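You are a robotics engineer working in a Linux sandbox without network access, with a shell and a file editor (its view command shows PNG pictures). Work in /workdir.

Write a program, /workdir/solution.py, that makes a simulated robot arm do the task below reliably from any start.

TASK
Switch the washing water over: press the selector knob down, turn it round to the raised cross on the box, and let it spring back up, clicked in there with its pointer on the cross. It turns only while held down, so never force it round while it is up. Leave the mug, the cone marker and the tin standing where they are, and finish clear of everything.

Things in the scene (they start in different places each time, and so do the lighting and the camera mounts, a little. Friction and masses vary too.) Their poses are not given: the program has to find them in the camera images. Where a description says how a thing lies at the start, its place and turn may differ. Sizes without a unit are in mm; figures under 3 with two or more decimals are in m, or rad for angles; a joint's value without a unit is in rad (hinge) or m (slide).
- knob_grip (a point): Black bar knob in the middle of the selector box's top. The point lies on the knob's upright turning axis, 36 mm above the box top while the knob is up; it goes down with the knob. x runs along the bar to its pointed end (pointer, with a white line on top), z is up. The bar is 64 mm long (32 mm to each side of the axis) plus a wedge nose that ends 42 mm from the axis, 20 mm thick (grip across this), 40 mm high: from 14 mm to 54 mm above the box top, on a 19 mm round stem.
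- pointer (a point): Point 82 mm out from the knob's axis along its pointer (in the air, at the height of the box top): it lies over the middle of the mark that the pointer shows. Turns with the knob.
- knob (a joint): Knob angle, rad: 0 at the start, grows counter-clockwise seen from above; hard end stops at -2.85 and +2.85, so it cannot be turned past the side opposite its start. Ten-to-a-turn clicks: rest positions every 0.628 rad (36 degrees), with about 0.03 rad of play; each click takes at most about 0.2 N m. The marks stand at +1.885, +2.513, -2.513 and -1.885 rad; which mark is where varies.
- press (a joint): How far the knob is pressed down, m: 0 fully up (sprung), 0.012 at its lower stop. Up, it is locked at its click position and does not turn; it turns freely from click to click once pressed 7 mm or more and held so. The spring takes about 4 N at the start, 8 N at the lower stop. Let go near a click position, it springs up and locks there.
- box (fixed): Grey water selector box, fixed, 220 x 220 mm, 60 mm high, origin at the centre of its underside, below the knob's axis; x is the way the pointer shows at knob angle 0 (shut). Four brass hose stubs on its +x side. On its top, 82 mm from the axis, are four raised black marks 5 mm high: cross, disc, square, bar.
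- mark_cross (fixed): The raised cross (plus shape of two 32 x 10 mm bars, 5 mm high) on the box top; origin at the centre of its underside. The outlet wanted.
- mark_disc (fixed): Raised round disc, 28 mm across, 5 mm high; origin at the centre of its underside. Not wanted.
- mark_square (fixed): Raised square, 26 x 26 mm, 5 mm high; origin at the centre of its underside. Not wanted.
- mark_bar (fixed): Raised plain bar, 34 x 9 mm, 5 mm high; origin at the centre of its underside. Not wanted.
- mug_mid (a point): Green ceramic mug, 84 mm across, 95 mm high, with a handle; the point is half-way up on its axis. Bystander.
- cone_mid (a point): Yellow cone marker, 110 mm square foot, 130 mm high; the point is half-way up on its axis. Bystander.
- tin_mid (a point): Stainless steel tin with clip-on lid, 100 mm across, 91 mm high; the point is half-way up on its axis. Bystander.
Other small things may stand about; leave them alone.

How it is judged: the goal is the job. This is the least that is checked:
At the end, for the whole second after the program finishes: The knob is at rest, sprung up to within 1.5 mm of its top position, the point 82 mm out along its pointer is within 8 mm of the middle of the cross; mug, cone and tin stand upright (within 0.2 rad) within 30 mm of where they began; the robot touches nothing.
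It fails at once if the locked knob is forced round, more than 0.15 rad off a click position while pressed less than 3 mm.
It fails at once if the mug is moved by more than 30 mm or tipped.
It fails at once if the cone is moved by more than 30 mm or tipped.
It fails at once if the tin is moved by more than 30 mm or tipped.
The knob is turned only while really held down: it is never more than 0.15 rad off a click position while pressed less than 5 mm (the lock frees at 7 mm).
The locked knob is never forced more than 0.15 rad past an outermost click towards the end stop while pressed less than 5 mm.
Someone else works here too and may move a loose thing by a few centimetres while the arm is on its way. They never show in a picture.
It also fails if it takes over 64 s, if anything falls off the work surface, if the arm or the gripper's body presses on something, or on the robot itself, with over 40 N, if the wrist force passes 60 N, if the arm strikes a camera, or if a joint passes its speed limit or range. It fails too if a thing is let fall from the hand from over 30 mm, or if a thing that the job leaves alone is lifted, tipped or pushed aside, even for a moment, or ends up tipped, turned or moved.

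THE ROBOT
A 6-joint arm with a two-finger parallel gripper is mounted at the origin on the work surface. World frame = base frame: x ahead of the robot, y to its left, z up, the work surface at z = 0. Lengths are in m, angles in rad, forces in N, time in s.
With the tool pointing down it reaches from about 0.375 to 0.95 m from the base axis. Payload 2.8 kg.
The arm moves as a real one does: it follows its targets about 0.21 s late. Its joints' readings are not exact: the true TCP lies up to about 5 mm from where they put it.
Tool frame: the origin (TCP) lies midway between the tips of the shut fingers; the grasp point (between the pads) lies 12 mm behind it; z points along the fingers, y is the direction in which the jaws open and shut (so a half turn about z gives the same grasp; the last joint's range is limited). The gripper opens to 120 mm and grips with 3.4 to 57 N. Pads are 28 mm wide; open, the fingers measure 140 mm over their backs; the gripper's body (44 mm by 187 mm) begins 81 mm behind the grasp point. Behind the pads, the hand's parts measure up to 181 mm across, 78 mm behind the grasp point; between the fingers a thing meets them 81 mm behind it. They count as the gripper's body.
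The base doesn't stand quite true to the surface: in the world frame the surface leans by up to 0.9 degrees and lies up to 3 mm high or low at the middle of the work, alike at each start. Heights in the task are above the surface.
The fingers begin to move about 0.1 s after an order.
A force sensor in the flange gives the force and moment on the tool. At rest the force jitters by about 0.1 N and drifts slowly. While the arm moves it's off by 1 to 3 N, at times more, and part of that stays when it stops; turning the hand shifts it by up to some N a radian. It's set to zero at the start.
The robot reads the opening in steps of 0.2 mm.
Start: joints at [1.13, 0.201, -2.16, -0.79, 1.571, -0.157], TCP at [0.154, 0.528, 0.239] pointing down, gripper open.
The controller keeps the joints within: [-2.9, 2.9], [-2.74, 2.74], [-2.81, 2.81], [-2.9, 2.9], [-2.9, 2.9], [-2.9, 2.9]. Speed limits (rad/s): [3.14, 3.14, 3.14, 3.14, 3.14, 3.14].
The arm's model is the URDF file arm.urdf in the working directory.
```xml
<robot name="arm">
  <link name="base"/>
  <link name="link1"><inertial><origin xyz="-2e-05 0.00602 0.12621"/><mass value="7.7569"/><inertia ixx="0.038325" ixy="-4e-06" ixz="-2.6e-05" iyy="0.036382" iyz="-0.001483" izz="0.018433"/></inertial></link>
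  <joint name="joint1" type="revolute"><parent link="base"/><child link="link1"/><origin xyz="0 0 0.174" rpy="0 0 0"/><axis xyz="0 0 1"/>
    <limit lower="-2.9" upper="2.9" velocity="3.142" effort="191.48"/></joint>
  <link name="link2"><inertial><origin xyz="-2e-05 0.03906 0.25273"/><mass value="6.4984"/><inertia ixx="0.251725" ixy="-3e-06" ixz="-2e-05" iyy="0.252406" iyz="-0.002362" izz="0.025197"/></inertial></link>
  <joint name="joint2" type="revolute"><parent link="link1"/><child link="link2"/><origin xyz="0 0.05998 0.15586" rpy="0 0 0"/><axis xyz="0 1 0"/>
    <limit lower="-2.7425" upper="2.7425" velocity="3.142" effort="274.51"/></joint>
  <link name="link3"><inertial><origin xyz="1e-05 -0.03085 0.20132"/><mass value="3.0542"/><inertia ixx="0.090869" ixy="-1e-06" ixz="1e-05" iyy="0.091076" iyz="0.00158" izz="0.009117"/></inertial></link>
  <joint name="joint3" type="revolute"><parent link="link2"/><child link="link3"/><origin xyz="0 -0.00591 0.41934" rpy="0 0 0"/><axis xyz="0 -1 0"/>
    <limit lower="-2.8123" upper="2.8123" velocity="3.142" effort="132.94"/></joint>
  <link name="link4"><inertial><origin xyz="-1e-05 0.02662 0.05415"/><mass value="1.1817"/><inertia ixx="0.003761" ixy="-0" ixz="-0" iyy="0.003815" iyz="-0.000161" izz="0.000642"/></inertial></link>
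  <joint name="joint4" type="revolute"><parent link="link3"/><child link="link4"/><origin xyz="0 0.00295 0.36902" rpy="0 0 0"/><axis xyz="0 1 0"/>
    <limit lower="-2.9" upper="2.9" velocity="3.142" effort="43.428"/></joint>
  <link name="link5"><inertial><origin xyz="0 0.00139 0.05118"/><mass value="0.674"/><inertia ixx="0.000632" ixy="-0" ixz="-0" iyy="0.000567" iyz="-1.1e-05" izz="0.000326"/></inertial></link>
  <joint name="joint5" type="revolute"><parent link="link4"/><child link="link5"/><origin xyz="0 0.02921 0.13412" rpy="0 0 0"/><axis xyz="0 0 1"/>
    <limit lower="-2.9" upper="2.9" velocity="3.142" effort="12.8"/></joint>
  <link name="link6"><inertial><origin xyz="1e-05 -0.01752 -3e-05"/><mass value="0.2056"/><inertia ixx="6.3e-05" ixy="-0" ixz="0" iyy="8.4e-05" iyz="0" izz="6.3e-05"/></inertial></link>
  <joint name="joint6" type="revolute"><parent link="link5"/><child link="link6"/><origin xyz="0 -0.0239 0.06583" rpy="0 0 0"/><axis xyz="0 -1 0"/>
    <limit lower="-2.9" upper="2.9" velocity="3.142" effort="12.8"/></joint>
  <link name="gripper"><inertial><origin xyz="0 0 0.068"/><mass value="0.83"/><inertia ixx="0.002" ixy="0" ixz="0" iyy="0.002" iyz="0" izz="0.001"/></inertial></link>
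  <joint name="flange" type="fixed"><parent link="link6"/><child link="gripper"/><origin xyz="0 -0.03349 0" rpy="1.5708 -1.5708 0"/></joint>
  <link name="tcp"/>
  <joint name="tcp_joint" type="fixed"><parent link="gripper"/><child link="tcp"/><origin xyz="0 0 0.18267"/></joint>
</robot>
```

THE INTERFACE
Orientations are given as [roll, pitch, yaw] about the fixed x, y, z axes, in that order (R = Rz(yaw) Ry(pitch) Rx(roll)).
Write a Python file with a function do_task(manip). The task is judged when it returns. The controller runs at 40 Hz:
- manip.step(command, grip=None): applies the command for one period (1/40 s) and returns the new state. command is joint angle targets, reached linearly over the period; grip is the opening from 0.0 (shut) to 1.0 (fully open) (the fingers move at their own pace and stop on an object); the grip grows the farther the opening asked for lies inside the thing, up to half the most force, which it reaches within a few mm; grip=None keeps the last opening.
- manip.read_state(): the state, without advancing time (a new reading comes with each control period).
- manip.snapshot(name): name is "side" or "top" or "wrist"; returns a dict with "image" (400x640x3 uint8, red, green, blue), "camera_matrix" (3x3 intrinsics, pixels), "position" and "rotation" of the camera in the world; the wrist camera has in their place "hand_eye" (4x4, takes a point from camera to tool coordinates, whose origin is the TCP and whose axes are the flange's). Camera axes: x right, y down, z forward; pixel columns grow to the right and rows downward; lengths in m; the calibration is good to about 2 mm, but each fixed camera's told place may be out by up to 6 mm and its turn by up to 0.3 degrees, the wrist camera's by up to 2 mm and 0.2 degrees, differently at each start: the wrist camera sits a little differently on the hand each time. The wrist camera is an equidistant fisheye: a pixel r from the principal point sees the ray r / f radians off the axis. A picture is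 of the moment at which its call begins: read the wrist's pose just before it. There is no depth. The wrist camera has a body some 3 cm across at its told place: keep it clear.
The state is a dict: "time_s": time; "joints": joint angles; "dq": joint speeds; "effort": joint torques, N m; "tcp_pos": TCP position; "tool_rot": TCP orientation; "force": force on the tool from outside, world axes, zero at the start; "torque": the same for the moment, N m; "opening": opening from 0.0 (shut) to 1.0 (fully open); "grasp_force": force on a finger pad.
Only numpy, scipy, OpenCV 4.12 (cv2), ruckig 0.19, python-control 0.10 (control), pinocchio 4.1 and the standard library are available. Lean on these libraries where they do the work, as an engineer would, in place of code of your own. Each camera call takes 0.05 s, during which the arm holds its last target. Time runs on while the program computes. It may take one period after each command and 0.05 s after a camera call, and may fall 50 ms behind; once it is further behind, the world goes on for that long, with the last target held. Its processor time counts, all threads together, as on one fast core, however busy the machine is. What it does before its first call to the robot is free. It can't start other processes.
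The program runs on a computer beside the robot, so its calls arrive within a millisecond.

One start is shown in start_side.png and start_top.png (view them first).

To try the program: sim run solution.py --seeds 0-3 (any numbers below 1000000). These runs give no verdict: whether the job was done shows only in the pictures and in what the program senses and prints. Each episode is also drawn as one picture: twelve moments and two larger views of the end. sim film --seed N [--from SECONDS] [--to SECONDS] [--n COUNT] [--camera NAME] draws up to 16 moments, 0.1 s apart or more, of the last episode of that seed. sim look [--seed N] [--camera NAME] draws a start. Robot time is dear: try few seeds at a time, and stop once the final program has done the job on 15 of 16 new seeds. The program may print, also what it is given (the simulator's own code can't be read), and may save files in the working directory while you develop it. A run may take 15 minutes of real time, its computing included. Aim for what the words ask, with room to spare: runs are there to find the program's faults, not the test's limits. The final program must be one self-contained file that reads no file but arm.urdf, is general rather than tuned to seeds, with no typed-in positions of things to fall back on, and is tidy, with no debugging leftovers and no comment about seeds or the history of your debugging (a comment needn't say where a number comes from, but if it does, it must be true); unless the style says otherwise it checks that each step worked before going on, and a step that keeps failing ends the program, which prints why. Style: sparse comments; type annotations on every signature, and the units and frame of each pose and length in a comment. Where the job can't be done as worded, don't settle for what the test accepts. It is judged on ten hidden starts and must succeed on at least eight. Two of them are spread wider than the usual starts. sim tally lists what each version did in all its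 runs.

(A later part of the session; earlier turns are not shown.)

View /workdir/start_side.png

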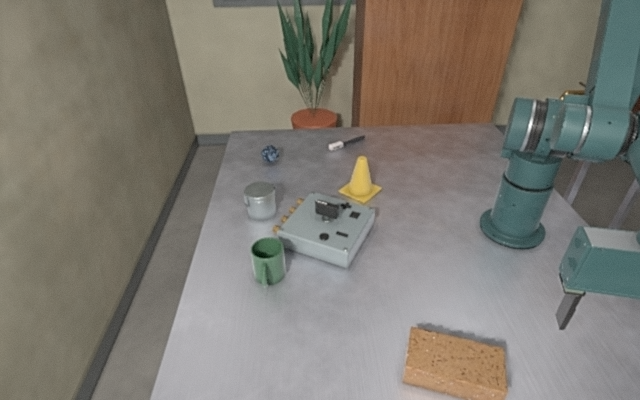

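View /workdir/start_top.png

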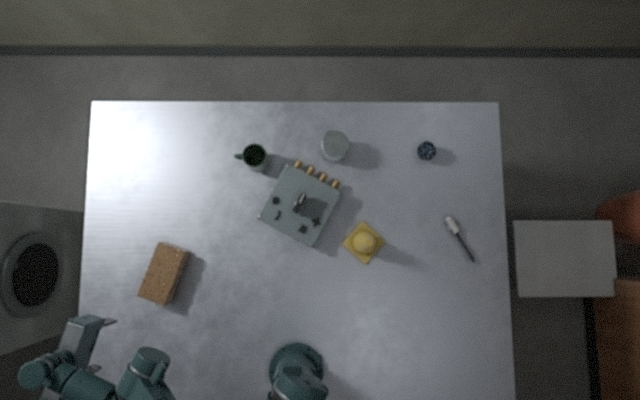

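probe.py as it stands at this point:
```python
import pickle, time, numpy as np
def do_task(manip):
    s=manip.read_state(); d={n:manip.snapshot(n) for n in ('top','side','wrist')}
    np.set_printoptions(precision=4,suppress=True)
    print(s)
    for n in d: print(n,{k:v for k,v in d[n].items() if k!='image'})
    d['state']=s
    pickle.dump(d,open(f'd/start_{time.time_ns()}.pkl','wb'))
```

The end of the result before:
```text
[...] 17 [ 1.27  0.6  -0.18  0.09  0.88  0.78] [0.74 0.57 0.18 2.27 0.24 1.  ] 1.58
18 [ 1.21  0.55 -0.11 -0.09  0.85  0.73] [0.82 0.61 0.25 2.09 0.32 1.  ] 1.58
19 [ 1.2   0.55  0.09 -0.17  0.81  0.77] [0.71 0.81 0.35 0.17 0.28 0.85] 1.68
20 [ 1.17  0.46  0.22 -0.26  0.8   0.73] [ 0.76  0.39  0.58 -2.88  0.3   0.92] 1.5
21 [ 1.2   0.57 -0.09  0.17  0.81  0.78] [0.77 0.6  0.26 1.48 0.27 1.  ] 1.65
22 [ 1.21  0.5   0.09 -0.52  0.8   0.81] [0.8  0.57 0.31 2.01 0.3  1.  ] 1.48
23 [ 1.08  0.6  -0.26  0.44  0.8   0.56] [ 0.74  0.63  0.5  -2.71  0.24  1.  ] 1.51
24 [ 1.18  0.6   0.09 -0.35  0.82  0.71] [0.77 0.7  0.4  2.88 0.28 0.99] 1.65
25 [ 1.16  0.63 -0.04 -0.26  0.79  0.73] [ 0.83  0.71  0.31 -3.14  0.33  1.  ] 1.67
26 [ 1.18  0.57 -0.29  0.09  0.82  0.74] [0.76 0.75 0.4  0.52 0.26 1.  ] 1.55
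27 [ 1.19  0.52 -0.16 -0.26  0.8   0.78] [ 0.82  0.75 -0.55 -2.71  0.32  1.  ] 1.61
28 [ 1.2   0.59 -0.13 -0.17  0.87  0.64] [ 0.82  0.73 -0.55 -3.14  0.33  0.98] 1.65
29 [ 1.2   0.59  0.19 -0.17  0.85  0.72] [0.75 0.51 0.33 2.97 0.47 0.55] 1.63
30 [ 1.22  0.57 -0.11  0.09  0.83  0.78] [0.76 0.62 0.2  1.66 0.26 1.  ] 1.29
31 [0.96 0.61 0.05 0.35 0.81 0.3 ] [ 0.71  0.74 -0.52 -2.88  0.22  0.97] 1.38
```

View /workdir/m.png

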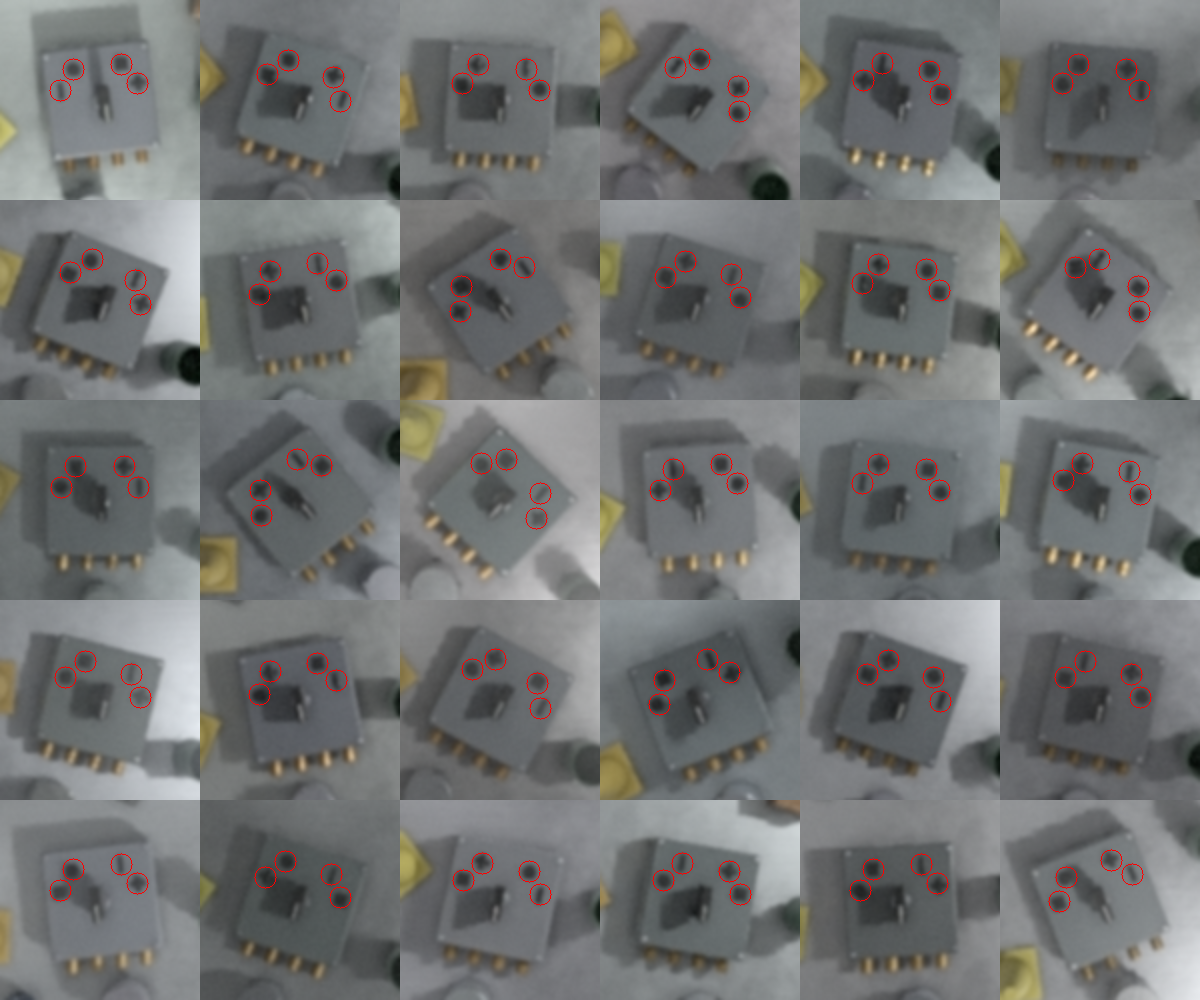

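```bash
cd /workdir; sed '/^if __name__/,$d' part_top.py > probe.py; cat >> probe.py <<'E'
import pinocchio as pin, pickle, time
from ruckig import Ruckig, InputParameter, Trajectory
M=pin.buildModelFromUrdf('arm.urdf'); D=M.createData(); F=M.getFrameId('tcp')
def ik(p,yaw,q):
    T=pin.SE3(Rotation.from_euler('xyz',[np.pi,0,yaw]).as_matrix(),np.array(p,float)); q=q.copy()
    for _ in range(100):
        pin.framesForwardKinematics(M,D,q); e=pin.log(D.oMf[F].actInv(T)).vector
        if np.linalg.norm(e)<1e-7: break
        d=np.linalg.solve(pin.computeFrameJacobian(M,D,q,F),e); q+=d*min(1,0.3/abs(d).max())
    return q
def do_task(manip):
    log=[];shots=[]
    top=manip.snapshot('top'); o,_=find(top); _,x,y,yaw=o[0][:4]; print(x,y,yaw)
    q=np.array(manip.read_state()['joints'])
    def move(g,v=1.2):
        nonlocal q
        i=InputParameter(6); i.current_position=q; i.target_position=g; i.max_velocity=[v]*6; i.max_acceleration=[2.5]*6; i.max_jerk=[10]*6
        t=Trajectory(6); Ruckig(6).calculate(i,t)
        for k in range(int(t.duration*40)+2):
            c=np.array(t.at_time(min(k/40,t.duration))[0]); log.append((c,manip.step(c)))
        q=g
    def hold(n):
        for _ in range(n): log.append((q,manip.step(q)))
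    move(ik([x,y,0.25],yaw,q))
    move(ik([x,y,0.16],yaw,q))
    for a in [2.7,1.8,0.9,0,-0.9,-1.8,-2.7]:
        g=q.copy(); g[5]=a; move(g,1.5); hold(24); s=manip.read_state(); shots.append((s,manip.snapshot('wrist')))
        print(a,s['force'].round(2),s['torque'].round(3),s['tcp_pos'].round(4),(s['joints']-q).round(4))
    pickle.dump(dict(top=top,coarse=(x,y,yaw),log=log,shots=shots),open(f'd/v_{time.time_ns()}.pkl','wb'))
E
sim run probe.py --seeds 15-16; sim run probe.py --seeds 5; python3 -c "
import pickle,glob,cv2,numpy as np
R=[]
for f in sorted(glob.glob('d/v_*')):
    d=pickle.load(open(f,'rb')); R.append(np.vstack([d['shots'][i][1]['image'][...,::-1] for i in (0,2,3,5)]))
cv2.imwrite('m.png',np.hstack(R))"
```

View /workdir/m.png

```text
seed 15: ran (20.84 s, 0.67 s of it while the program computed)
  peaks (forces smoothed over 0.04 s; joint_speed as a share of its limit): {'wrist_N': 1.3, 'joint_speed': 0.48}
  printed:
    0.5020000000000003 0.018000000000000682 -0.7853981633974509
    2.7 [-2.9  -2.07  0.73] [ 0.028 -0.063 -0.027] [0.5018 0.018  0.1597] [ 0.      0.0004 -0.0001  0.0002 -0.     -0.0001]
    1.8 [-1.88 -3.39  0.74] [ 0.061 -0.039 -0.073] [0.5018 0.018  0.1597] [ 0.      0.0004 -0.0005 -0.0007  0.      0.0002]
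    0.9 [-0.09 -3.64  0.2 ] [ 0.081 -0.002 -0.096] [0.5018 0.018  0.1597] [ 0.      0.0004 -0.0005 -0.0007  0.      0.0001]
    0 [ 1.23 -2.93  0.56] [ 0.072  0.014 -0.088] [0.5018 0.018  0.1597] [ 0.      0.0004 -0.0005 -0.0007  0.      0.0001]
    -0.9 [ 0.78 -0.56  0.45] [ 0.028  0.017 -0.026] [0.5015 0.0181 0.1595] [ 0.      0.0005 -0.0005  0.0004 -0.      0.0001]
    -1.8 [-0.55 -0.08  0.24] [ 0.001 -0.016  0.015] [0.5023 0.0176 0.1604] [-0.0007 -0.0005  0.0006  0.0004  0.      0.0001]
    -2.7 [-2.61 -0.18  0.38] [ 0.01  -0.057  0.011] [0.5023 0.0176 0.1604] [-0.0007 -0.0005  0.0005  0.0004  0.      0.0001]
seed 16: ran (21.79 s, 0.72 s of it while the program computed)
  peaks (forces smoothed over 0.04 s; joint_speed as a share of its limit): {'wrist_N': 1.45, 'joint_speed': 0.48}
  printed:
    0.5980000000000004 -0.16199999999999948 0.08726646259971282
    2.7 [ 2.98  3.84 -0.11] [ 0.166 -0.107  0.01 ] [ 0.5978 -0.1619  0.16  ] [ 0.     -0.0004 -0.0005  0.0002  0.     -0.0002]
    1.8 [0.82 6.07 0.41] [ 0.269 -0.029 -0.057] [ 0.5979 -0.1619  0.1596] [ 0.      0.0006 -0.0004 -0.0008  0.      0.0002]
    0.9 [-1.88  5.72  0.09] [ 0.249  0.075 -0.123] [ 0.5979 -0.1619  0.1596] [ 0.      0.0006 -0.0004 -0.0008  0.      0.0001]
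    0 [-3.03  3.11  0.44] [ 0.133  0.146 -0.119] [ 0.5979 -0.1619  0.1596] [ 0.      0.0006 -0.0004 -0.0008  0.      0.0001]
    -0.9 [-2.65  0.6   0.13] [ 0.016  0.105 -0.078] [ 0.5978 -0.1619  0.16  ] [ 0.     -0.0004 -0.0005  0.0003  0.      0.0001]
    -1.8 [ 0.47 -0.36  0.29] [-0.019 -0.004 -0.003] [ 0.5982 -0.1625  0.1605] [-0.0006 -0.0005  0.0005  0.0003  0.      0.0001]
    -2.7 [3.07 1.75 0.37] [ 0.073 -0.125  0.051] [ 0.5982 -0.1625  0.1605] [-0.0006 -0.0005  0.0005  0.0003  0.      0.0001]
seed 15 drawn, picture: /workdir/pics/film_4_15.png
seed 16 drawn, picture: /workdir/pics/film_4_16.png
2 run
seed 5: ran (21.32 s, 0.77 s of it while the program computed)
  peaks (forces smoothed over 0.04 s; joint_speed as a share of its limit): {'wrist_N': 1.34, 'joint_speed': 0.48}
  printed:
    0.5380000000000004 0.018000000000000682 -0.1745329251994363
    2.7 [-0.26 -4.44 -0.17] [-0.272  0.005 -0.157] [0.5379 0.018  0.1597] [ 0.      0.0005  0.      0.0002  0.     -0.0001]
    1.8 [ 1.47 -4.88  0.16] [-0.301 -0.103 -0.218] [0.5378 0.018  0.1597] [ 0.      0.0005 -0.0005 -0.0008  0.      0.0002]
    0.9 [ 3.36 -3.62  0.26] [-0.21  -0.207 -0.186] [0.5378 0.018  0.1597] [ 0.      0.0005 -0.0005 -0.0008  0.      0.0001]
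    0 [ 3.4  -1.9  -0.09] [-0.105 -0.198 -0.089] [0.5378 0.018  0.1597] [ 0.      0.0005 -0.0005 -0.0008  0.      0.0001]
    -0.9 [ 1.25  0.5  -0.45] [-0.004 -0.073 -0.011] [0.5376 0.0181 0.1595] [ 0.      0.0005 -0.0005  0.0004  0.      0.0001]
    -1.8 [-0.84 -0.42 -0.28] [-0.033  0.036 -0.001] [0.5383 0.0176 0.1604] [-0.0006 -0.0005  0.0005  0.0004  0.      0.0001]
    -2.7 [-1.14 -2.8   0.5 ] [-0.198  0.069 -0.043] [0.5383 0.0176 0.1604] [-0.0006 -0.0005  0.0005  0.0004  0.      0.0001]
seed 5 drawn, picture: /workdir/pics/film_5_5.png
1 run
```

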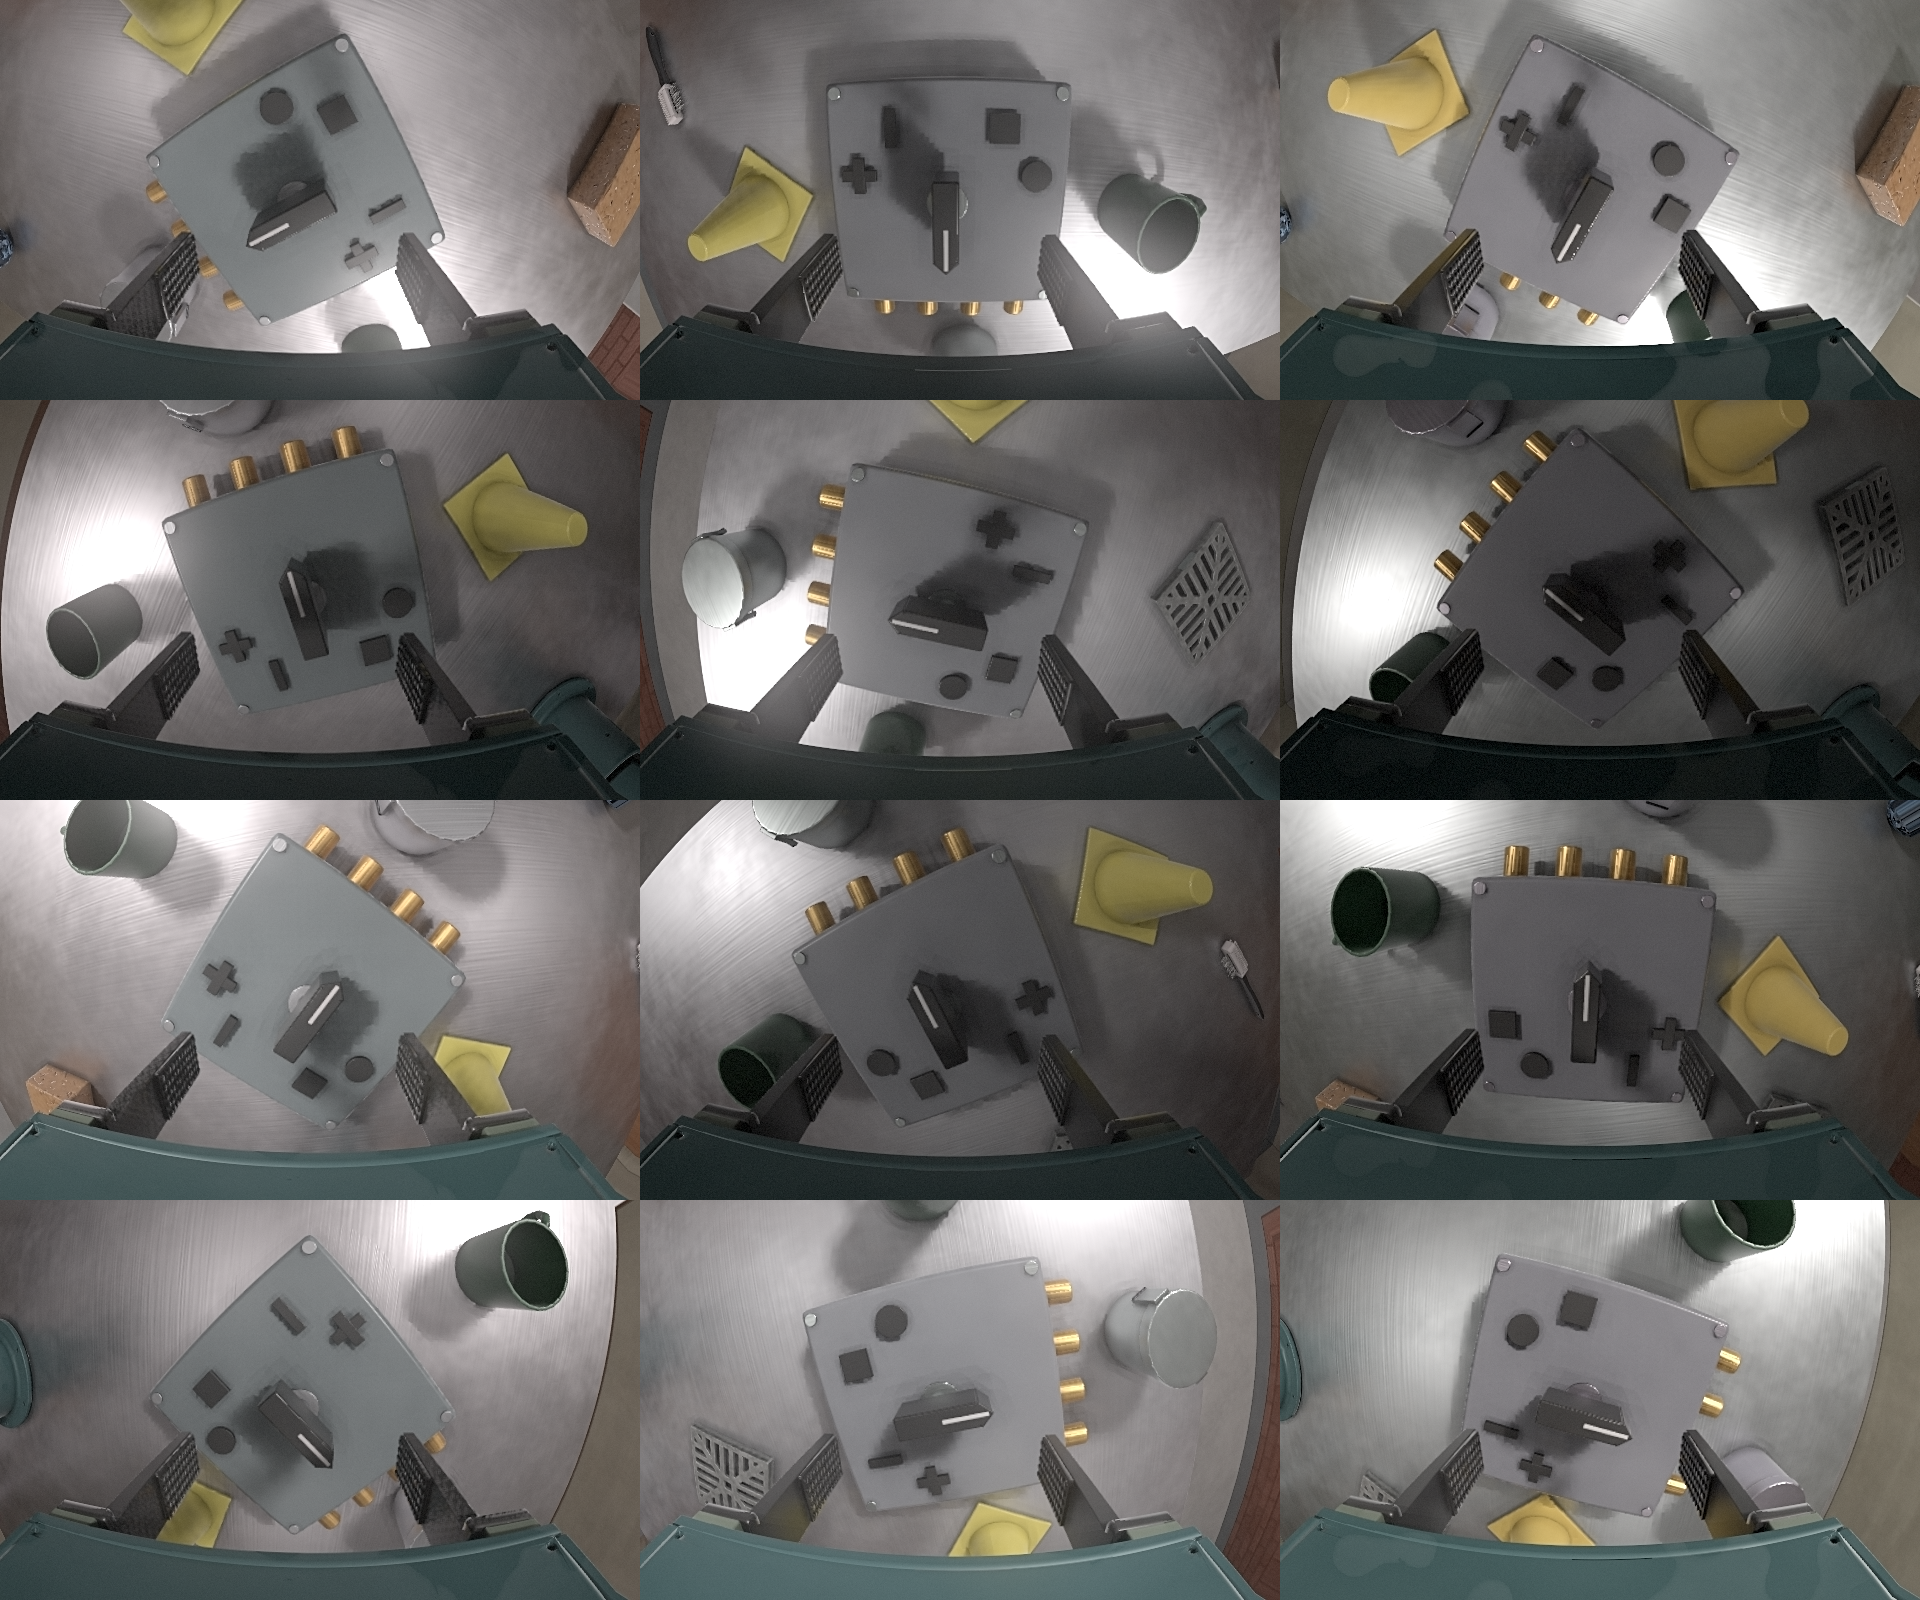

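```bash
cd /workdir; cat > solution.py <<'E'
"""Press the selector knob, turn it to the cross and let it spring back up.

Lengths are in m, angles in rad, forces in N and times in s. Poses are 4x4 matrices.
The box frame has its origin on the knob's axis in the box top, x along the shut pointer, z up.
"""
from dataclasses import dataclass
from typing import Any

import cv2
import numpy as np
import pinocchio as pin
from ruckig import InputParameter, Ruckig, Trajectory
from scipy.optimize import least_squares, linear_sum_assignment
from scipy.spatial.transform import Rotation

Array = np.ndarray

DT = 1 / 40
BOX_HEIGHT = 0.060  # m above the work surface
MARK_RADIUS = 0.082  # m from the knob's axis
MARK_HEIGHT = 0.005  # m, box z
KNOB_TOP = 0.054  # m, box z, knob up
CLICK = np.pi / 5
SLOT_ANGLES = CLICK * np.array([3, 4, -4, -3])
SLOTS = np.array([[MARK_RADIUS * np.cos(a), MARK_RADIUS * np.sin(a), MARK_HEIGHT]
                  for a in SLOT_ANGLES])  # m, box frame, middles of the marks' tops
SHAPES = ("cross", "disc", "square", "bar")


class StepFailed(Exception):
    """A step did not work; the message says why."""


def make_pose(position: Array, rotation: Rotation) -> Array:
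    """Pose from a position (m) and a rotation, both in the parent frame."""
    pose = np.eye(4)
    pose[:3, :3], pose[:3, 3] = rotation.as_matrix(), position
    return pose


def offset(x: float = 0.0, y: float = 0.0, z: float = 0.0, yaw: float = 0.0) -> Array:
    """Pose shifted by x, y, z (m, parent frame) and turned by yaw (rad) about z."""
    return make_pose(np.array([x, y, z]), Rotation.from_euler("z", yaw))


def transform(pose: Array, points: Array) -> Array:
    """Take points (m) from a pose's own frame to its parent frame."""
    return points @ pose[:3, :3].T + pose[:3, 3]


# ---------------------------------------------------------------- vision

@dataclass
class View:
    image: Array  # log brightness
    intrinsics: Array  # pixels
    tool: Array  # pose, m, tool in world
    hand_eye: Array  # pose, m, camera in tool

    def project(self, box: Array, points: Array, mount: Array) -> Array:
        """Fisheye pixels of points (m, box frame); box is in world, mount corrects the camera."""
        rays = transform(np.linalg.inv(self.tool @ self.hand_eye @ mount) @ box, points)
        radial = np.maximum(np.linalg.norm(rays[..., :2], axis=-1, keepdims=True), 1e-9)
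        angles = rays[..., :2] / radial * np.arctan2(radial, rays[..., 2:])
        return angles * np.diag(self.intrinsics)[:2] + self.intrinsics[:2, 2]

    def sample(self, box: Array, points: Array, mount: Array) -> Array:
        """The picture at a grid of points (m, box frame)."""
        pixels = self.project(box, points, mount).astype(np.float32)
        return cv2.remap(self.image, pixels, None, cv2.INTER_LINEAR, borderMode=cv2.BORDER_REPLICATE)


def log_brightness(image: Array) -> Array:
    return np.log(image.astype(np.float32).mean(axis=2) + 8)


def grid(centre: Array, half: float, cell: float) -> Array:
    """Level square grid of points reaching half (m) from centre (m, any frame); rows run along x."""
    steps = np.arange(-round(half / cell), round(half / cell) + 1) * cell
    x, y = np.meshgrid(steps, steps, indexing="ij")
    return np.stack([x, y, np.zeros_like(x)], axis=-1) + centre


def correlate(image: Array, template: Array, floor: float) -> Array:
    """Normalised correlation; patches whose contrast is below floor score low."""
    template = (template - template.mean(axis=(0, 1))).astype(np.float32)
    patch = np.ones(template.shape[:2], np.float32)
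    layers = np.atleast_3d(image)
    energy = cv2.matchTemplate((layers ** 2).sum(axis=2), patch, cv2.TM_CCORR)
    for k in range(layers.shape[2]):
        energy -= cv2.matchTemplate(layers[..., k].copy(), patch, cv2.TM_CCORR) ** 2 / patch.size
    spread = np.sqrt(np.maximum(energy, 0) + floor ** 2 * patch.size)
    return cv2.matchTemplate(image, template, cv2.TM_CCORR) / (spread * np.linalg.norm(template))


def peak(scores: Array, cell: float) -> tuple[float, Array]:
    """Best score and its shift (m, grid frame) from the middle of the score map."""
    i, j = np.array(np.unravel_index(scores[1:-1, 1:-1].argmax(), np.array(scores.shape) - 2)) + 1
    index = np.array([i, j]) - (np.array(scores.shape) - 1) / 2
    for axis, (a, b, c) in enumerate((scores[i - 1:i + 2, j], scores[i, j - 1:j + 2])):
        index[axis] += np.clip(0.5 * (c - a) / max(2 * b - a - c, 1e-9), -0.5, 0.5)
    return float(scores[i, j]), np.append(index * cell, 0.0)


def dark_spots(image: Array, cell: float) -> Array:
    """How much darker than its surroundings each spot of up to a mark's size is."""
    size = int(0.044 / cell) | 1
    return cv2.morphologyEx(image, cv2.MORPH_BLACKHAT,
                            cv2.getStructuringElement(cv2.MORPH_ELLIPSE, (size, size)))


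def box_pattern(yaw: float, half: float, cell: float) -> tuple[Array, Array]:
    """Where a box turned by yaw looks dark and where brassy, on a grid of half and cell (m)."""
    points = transform(offset(yaw=-yaw), grid(np.zeros(3), half, cell))
    x, y = points[..., 0], points[..., 1]
    dark = 0.5 * ((abs(x) < 0.035) & (abs(y) < 0.010))
    for slot in SLOTS:
        dark[np.hypot(x - slot[0], y - slot[1]) < 0.013] = 1
    brass = 1.0 * ((abs(x - 0.125) < 0.015) & (abs(y) < 0.085))
    return cv2.GaussianBlur(dark, (0, 0), 0.004 / cell), brass


def find_box(shot: dict[str, Any]) -> Array:
    """Rough pose of the box (m, world) from the top camera's picture."""
    cell = 0.004
    centre = np.array([0.55, 0.0, BOX_HEIGHT])  # m, world: the grid covers the reach ahead of the robot
    camera = make_pose(shot["position"], Rotation.from_euler("xyz", shot["rotation"]))
    rays = transform(np.linalg.inv(camera), grid(centre, 0.75, cell)[60:-60])
    pixels = ((rays / rays[..., 2:]) @ shot["camera_matrix"].T)[..., :2].astype(np.float32)
    plan = cv2.remap(shot["image"], pixels, None, cv2.INTER_LINEAR, borderMode=cv2.BORDER_REPLICATE)
    dark = dark_spots(log_brightness(plan), cell)
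    colour = plan.astype(np.float32) + 8
    brass = np.clip(np.log(colour[..., 0] / colour[..., 2]), 0, 0.6)
    found = []
    for yaw in np.arange(-np.pi, np.pi, np.pi / 36):
        dark_pattern, brass_pattern = box_pattern(yaw, 0.152, cell)
        rim = 14  # cells; the dark pattern is matched on the box top alone
        inner = np.s_[rim:-rim, rim:-rim]
        scores = (correlate(dark[inner], dark_pattern[inner], 0.02)
                  + 0.4 * correlate(brass, brass_pattern, 0.03))
        found.append((*peak(scores, cell), yaw))
    score, shift, yaw = max(found, key=lambda entry: entry[0])
    if score < 0.55:
        raise StepFailed(f"the top camera does not show the box (match {score:.2f})")
    return offset(*(centre + shift), yaw=yaw)


def outline(shape: str, points: Array) -> Array:
    """Signed distance (m) of points (m, from the mark's middle along the box's axes) to its outline."""
    x, y = abs(points[..., 0]), abs(points[..., 1])
    if shape == "cross":
        return np.minimum(np.maximum(x - 0.016, y - 0.005), np.maximum(x - 0.005, y - 0.016))
    if shape == "disc":
        return np.hypot(x, y) - 0.014
    if shape == "square":
        return np.maximum(x, y) - 0.013
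    return np.maximum(x - 0.017, y - 0.0045)


def edges(image: Array) -> Array:
    """Gradient field with strong edges toned down, so that shadows and glare weigh little."""
    smooth = cv2.GaussianBlur(image.astype(np.float32), (0, 0), 1.5)
    gradient = np.stack(np.gradient(smooth), axis=-1)
    return gradient / (np.linalg.norm(gradient, axis=-1, keepdims=True) + 0.03)


def match_mark(view: View, box: Array, mount: Array, slot: Array, reach: float) -> list[tuple[float, Array]]:
    """For each shape, its score and its pixel within reach (m) of slot (m, box frame)."""
    cell, half = 0.0005, 0.022
    patch = edges(view.sample(box, grid(slot, half + reach, cell), mount))
    sight = (np.linalg.inv(box) @ view.tool @ view.hand_eye)[:3, 3] - slot
    foot = sight * MARK_HEIGHT / sight[2]  # where the mark's foot shows in the plane of its top
    points = grid(np.zeros(3), half, cell)
    matches = []
    for shape in SHAPES:
        distance = np.min([outline(shape, points - k * foot) for k in (0, 0.5, 1)], axis=0)
        score, shift = peak(correlate(patch, edges(0.5 * np.clip(distance / cell + 0.5, 0, 1)), 0.05), cell)
        matches.append((score, view.project(box, slot + shift, mount)))
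    return matches


def fit_box(views: list[View], pixels: Array, seen: Array, box: Array) -> tuple[Array, Array, float]:
    """Box pose (m, world), camera mount correction (m, camera frame) and median misfit (pixels)."""
    start = offset(*box[:2, 3], BOX_HEIGHT, np.arctan2(box[1, 0], box[0, 0]))
    spread = np.array([0.05, 0.05, 0.005, 0.012, 0.012, 0.3] + [0.0015] * 3 + [0.003] * 3)

    def poses(p: Array) -> tuple[Array, Array]:
        return (start @ make_pose(p[:3], Rotation.from_rotvec(p[3:6])),
                make_pose(p[6:9], Rotation.from_rotvec(p[9:])))

    def misfit(p: Array) -> Array:
        pose, mount = poses(p)
        return (np.array([view.project(pose, SLOTS, mount) for view in views]) - pixels)[seen]

    def residuals(p: Array) -> Array:
        return np.concatenate([misfit(p).ravel() / 0.6, p / spread])

    best = least_squares(residuals, np.zeros(12), x_scale=spread, loss="soft_l1").x
    return *poses(best), float(np.median(np.linalg.norm(misfit(best), axis=1)))


def measure_box(views: list[View], box: Array) -> tuple[Array, Array, float]:
    """Refined box pose (m, world), camera mount correction (m, camera frame) and the cross's angle."""
    mount = np.eye(4)
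    for reach in (0.020, 0.005):
        matches = [[match_mark(view, box, mount, slot, reach) for slot in SLOTS] for view in views]
        scores = np.array([[[m[0] for m in slot] for slot in view] for view in matches])
        table = scores.mean(axis=0)
        slots, shapes = linear_sum_assignment(table, maximize=True)
        pixels = np.array([[view[s][k][1] for s, k in zip(slots, shapes)] for view in matches])
        seen = scores[:, slots, shapes] > 0.4
        if seen.mean() < 0.5:
            raise StepFailed("the wrist camera does not show the marks")
        box, mount, misfit = fit_box(views, pixels, seen, box)
    cross = int(np.argmin(shapes))
    lead = table[cross, 0] - np.delete(table[:, 0], cross).max()
    print(np.round(scores[:, slots, shapes].min(0), 2), table[slots, shapes].round(2), lead, misfit)
    if misfit > 2.0 or lead < 0.08:
        raise StepFailed(f"the marks are unclear (misfit {misfit:.1f} px, cross leads by {lead:.2f})")
    return box, mount, float(SLOT_ANGLES[cross])
E
cat > t.py <<'E'
from solution import *
import glob,pickle,time
np.set_printoptions(precision=4,suppress=True)
T=[]
for f in sorted(glob.glob('d/v_*')):
    d=pickle.load(open(f,'rb'))
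    t=time.process_time(); b=find_box(d['top']); print('coarse',b[:3,3],time.process_time()-t)
    V=[View(log_brightness(w['image']),w['camera_matrix'],make_pose(s['tcp_pos'],Rotation.from_euler('xyz',s['tool_rot'])),w['hand_eye']) for s,w in d['shots']]
    for sub in (V[0::2],V[1::2],V[:4],V[3:],V):
        t=time.process_time();B,m,a=measure_box(sub,b)
        print('   ',B[:3,3],Rotation.from_matrix(B[:3,:3]).as_euler('xyz'),B[:3,2],m[:3,3],round(a,2),round(time.process_time()-t,2))
    for z in (0.005,0.054):
      row=[]
      for v in V[::2]:
        im=v.sample(B,grid(np.array([0,0,z]),0.12 if z<.01 else .048,0.0005 if z<.01 else .0002),m); im=cv2.cvtColor(cv2.normalize(im,None,0,255,cv2.NORM_MINMAX).astype('u1'),cv2.COLOR_GRAY2BGR)
        if z<.01:
          g=grid(np.array([0,0,z]),0.12,0.0005)
          for s in SLOTS: cv2.drawMarker(im,(int(240+s[1]*2000),int(240+s[0]*2000)),(0,0,255),0,10)
        else: cv2.rectangle(im,(190,80),(290,400),(0,0,255)); cv2.drawMarker(im,(240,240),(0,0,255),0,10)
        row.append(im)
      T.append(np.hstack(row))
cv2.imwrite('m.png',np.vstack(T[:4]))
E
python3 t.py
```

View /workdir/m.png

```text
coarse [0.5016 0.0163 0.06  ] 0.9080470409999999
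[0.47 0.48 0.6  0.63] [0.56 0.58 0.72 0.67] 0.18414393812417984 0.5606041578245629
    [0.4992 0.0119 0.0591] [ 0.0137  0.0026 -0.7586] [-0.0076 -0.0118  0.9999] [ 0.0019 -0.0014 -0.0004] 1.88 1.47
[0.54 0.59 0.63 0.63] [0.57 0.63 0.73 0.7 ] 0.15284748872121173 0.5119874128743794
    [0.4992 0.0118 0.06  ] [ 0.0196 -0.0009 -0.7618] [-0.0142 -0.0135  0.9998] [ 0.002  -0.0008 -0.0002] 1.88 1.11
[0.48 0.55 0.61 0.65] [0.56 0.61 0.69 0.67] 0.16711004823446274 0.3244076781310613
    [0.4995 0.0121 0.0608] [ 0.011   0.0003 -0.7603] [-0.0074 -0.0082  0.9999] [ 0.0018 -0.0006 -0.0001] 1.88 1.48
[0.57 0.48 0.73 0.64] [0.57 0.57 0.77 0.72] 0.17762728035449982 0.4732255317148666
    [0.4993 0.0121 0.0582] [ 0.0082  0.     -0.7579] [-0.0056 -0.006   1.    ] [ 0.0021 -0.0014 -0.0005] 1.88 1.48
[0.48 0.48 0.6  0.63] [0.57 0.6  0.73 0.68] 0.17283380457333153 0.5537106946481876
    [0.4993 0.0119 0.0595] [ 0.0173  0.0015 -0.7597] [-0.0108 -0.0136  0.9998] [ 0.0022 -0.0011 -0.0003] 1.88 2.57
coarse [ 0.5969 -0.1626  0.06  ] 0.9071371260000003
[0.56 0.52 0.37 0.47] [0.61 0.62 0.52 0.62] 0.22750934958457947 0.467051503043073
    [ 0.5952 -0.1595  0.0595] [ 0.0022 -0.0069  0.0363] [-0.0068 -0.0025  1.    ] [ 0.0007 -0.002  -0.0004] -1.88 1.33
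[0.59 0.69 0.4  0.49] [0.63 0.73 0.55 0.61] 0.22499477863311762 0.4988329550073483
    [ 0.5953 -0.1601  0.0613] [ 0.0134 -0.0048  0.0295] [-0.0044 -0.0135  0.9999] [ 0.0003 -0.0018 -0.0002] -1.88 0.97
[0.59 0.54 0.38 0.49] [0.63 0.65 0.44 0.55] 0.19990811496973038 0.5274263610576482
    [ 0.5953 -0.1594  0.0606] [ 0.0012 -0.0021  0.034 ] [-0.002  -0.0012  1.    ] [ 0.0004 -0.0017 -0.0003] -1.88 1.41
[0.57 0.63 0.53 0.58] [0.6  0.69 0.63 0.67] 0.25230228155851364 0.4124119942160217
    [ 0.5953 -0.1598  0.0597] [ 0.0032 -0.0073  0.0343] [-0.0072 -0.0034  1.    ] [ 0.0007 -0.002  -0.0004] -1.88 1.51
[0.57 0.53 0.37 0.47] [0.62 0.67 0.54 0.61] 0.22458899872643606 0.4528889933758246
    [ 0.5953 -0.1597  0.06  ] [ 0.0061 -0.0089  0.0345] [-0.0087 -0.0064  0.9999] [ 0.0008 -0.0018 -0.0004] -1.88 2.57
coarse [0.5381 0.0183 0.06  ] 0.8548515530000032
[0.51 0.56 0.49 0.49] [0.56 0.6  0.55 0.55] 0.23836003988981247 0.6016970526941696
    [0.5347 0.0157 0.0568] [ 0.005  -0.0038 -0.184 ] [-0.0046 -0.0042  1.    ] [ 0.0001 -0.     -0.0003] -1.88 1.24
[0.57 0.55 0.54 0.35] [0.62 0.61 0.59 0.51] 0.13514861464500427 0.7163878562713168
    [0.5345 0.0154 0.0573] [ 0.0144 -0.0051 -0.1917] [-0.0078 -0.0132  0.9999] [-0.0001 -0.0003 -0.0003] -1.88 0.96
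[0.55 0.55 0.5  0.36] [0.62 0.61 0.55 0.46] 0.10970348864793777 0.5389868584859205
    [0.5347 0.0159 0.0586] [ 0.0028 -0.0029 -0.1885] [-0.0034 -0.0022  1.    ] [-0.0001  0.0004 -0.    ] -1.88 1.44
[0.49 0.54 0.55 0.35] [0.55 0.6  0.59 0.57] 0.22112975269556046 0.5759965322716804
    [0.5345 0.0157 0.0547] [-0.0021 -0.0016 -0.1839] [-0.0012  0.0024  1.    ] [ 0.0002 -0.0004 -0.0005] -1.88 1.54
[0.51 0.55 0.49 0.36] [0.58 0.61 0.57 0.53] 0.19594656569617136 0.5935893617289646
    [0.5346 0.0156 0.057 ] [ 0.0089 -0.0047 -0.1861] [-0.0063 -0.0079  0.9999] [ 0.0002 -0.0001 -0.0003] -1.88 2.27
```

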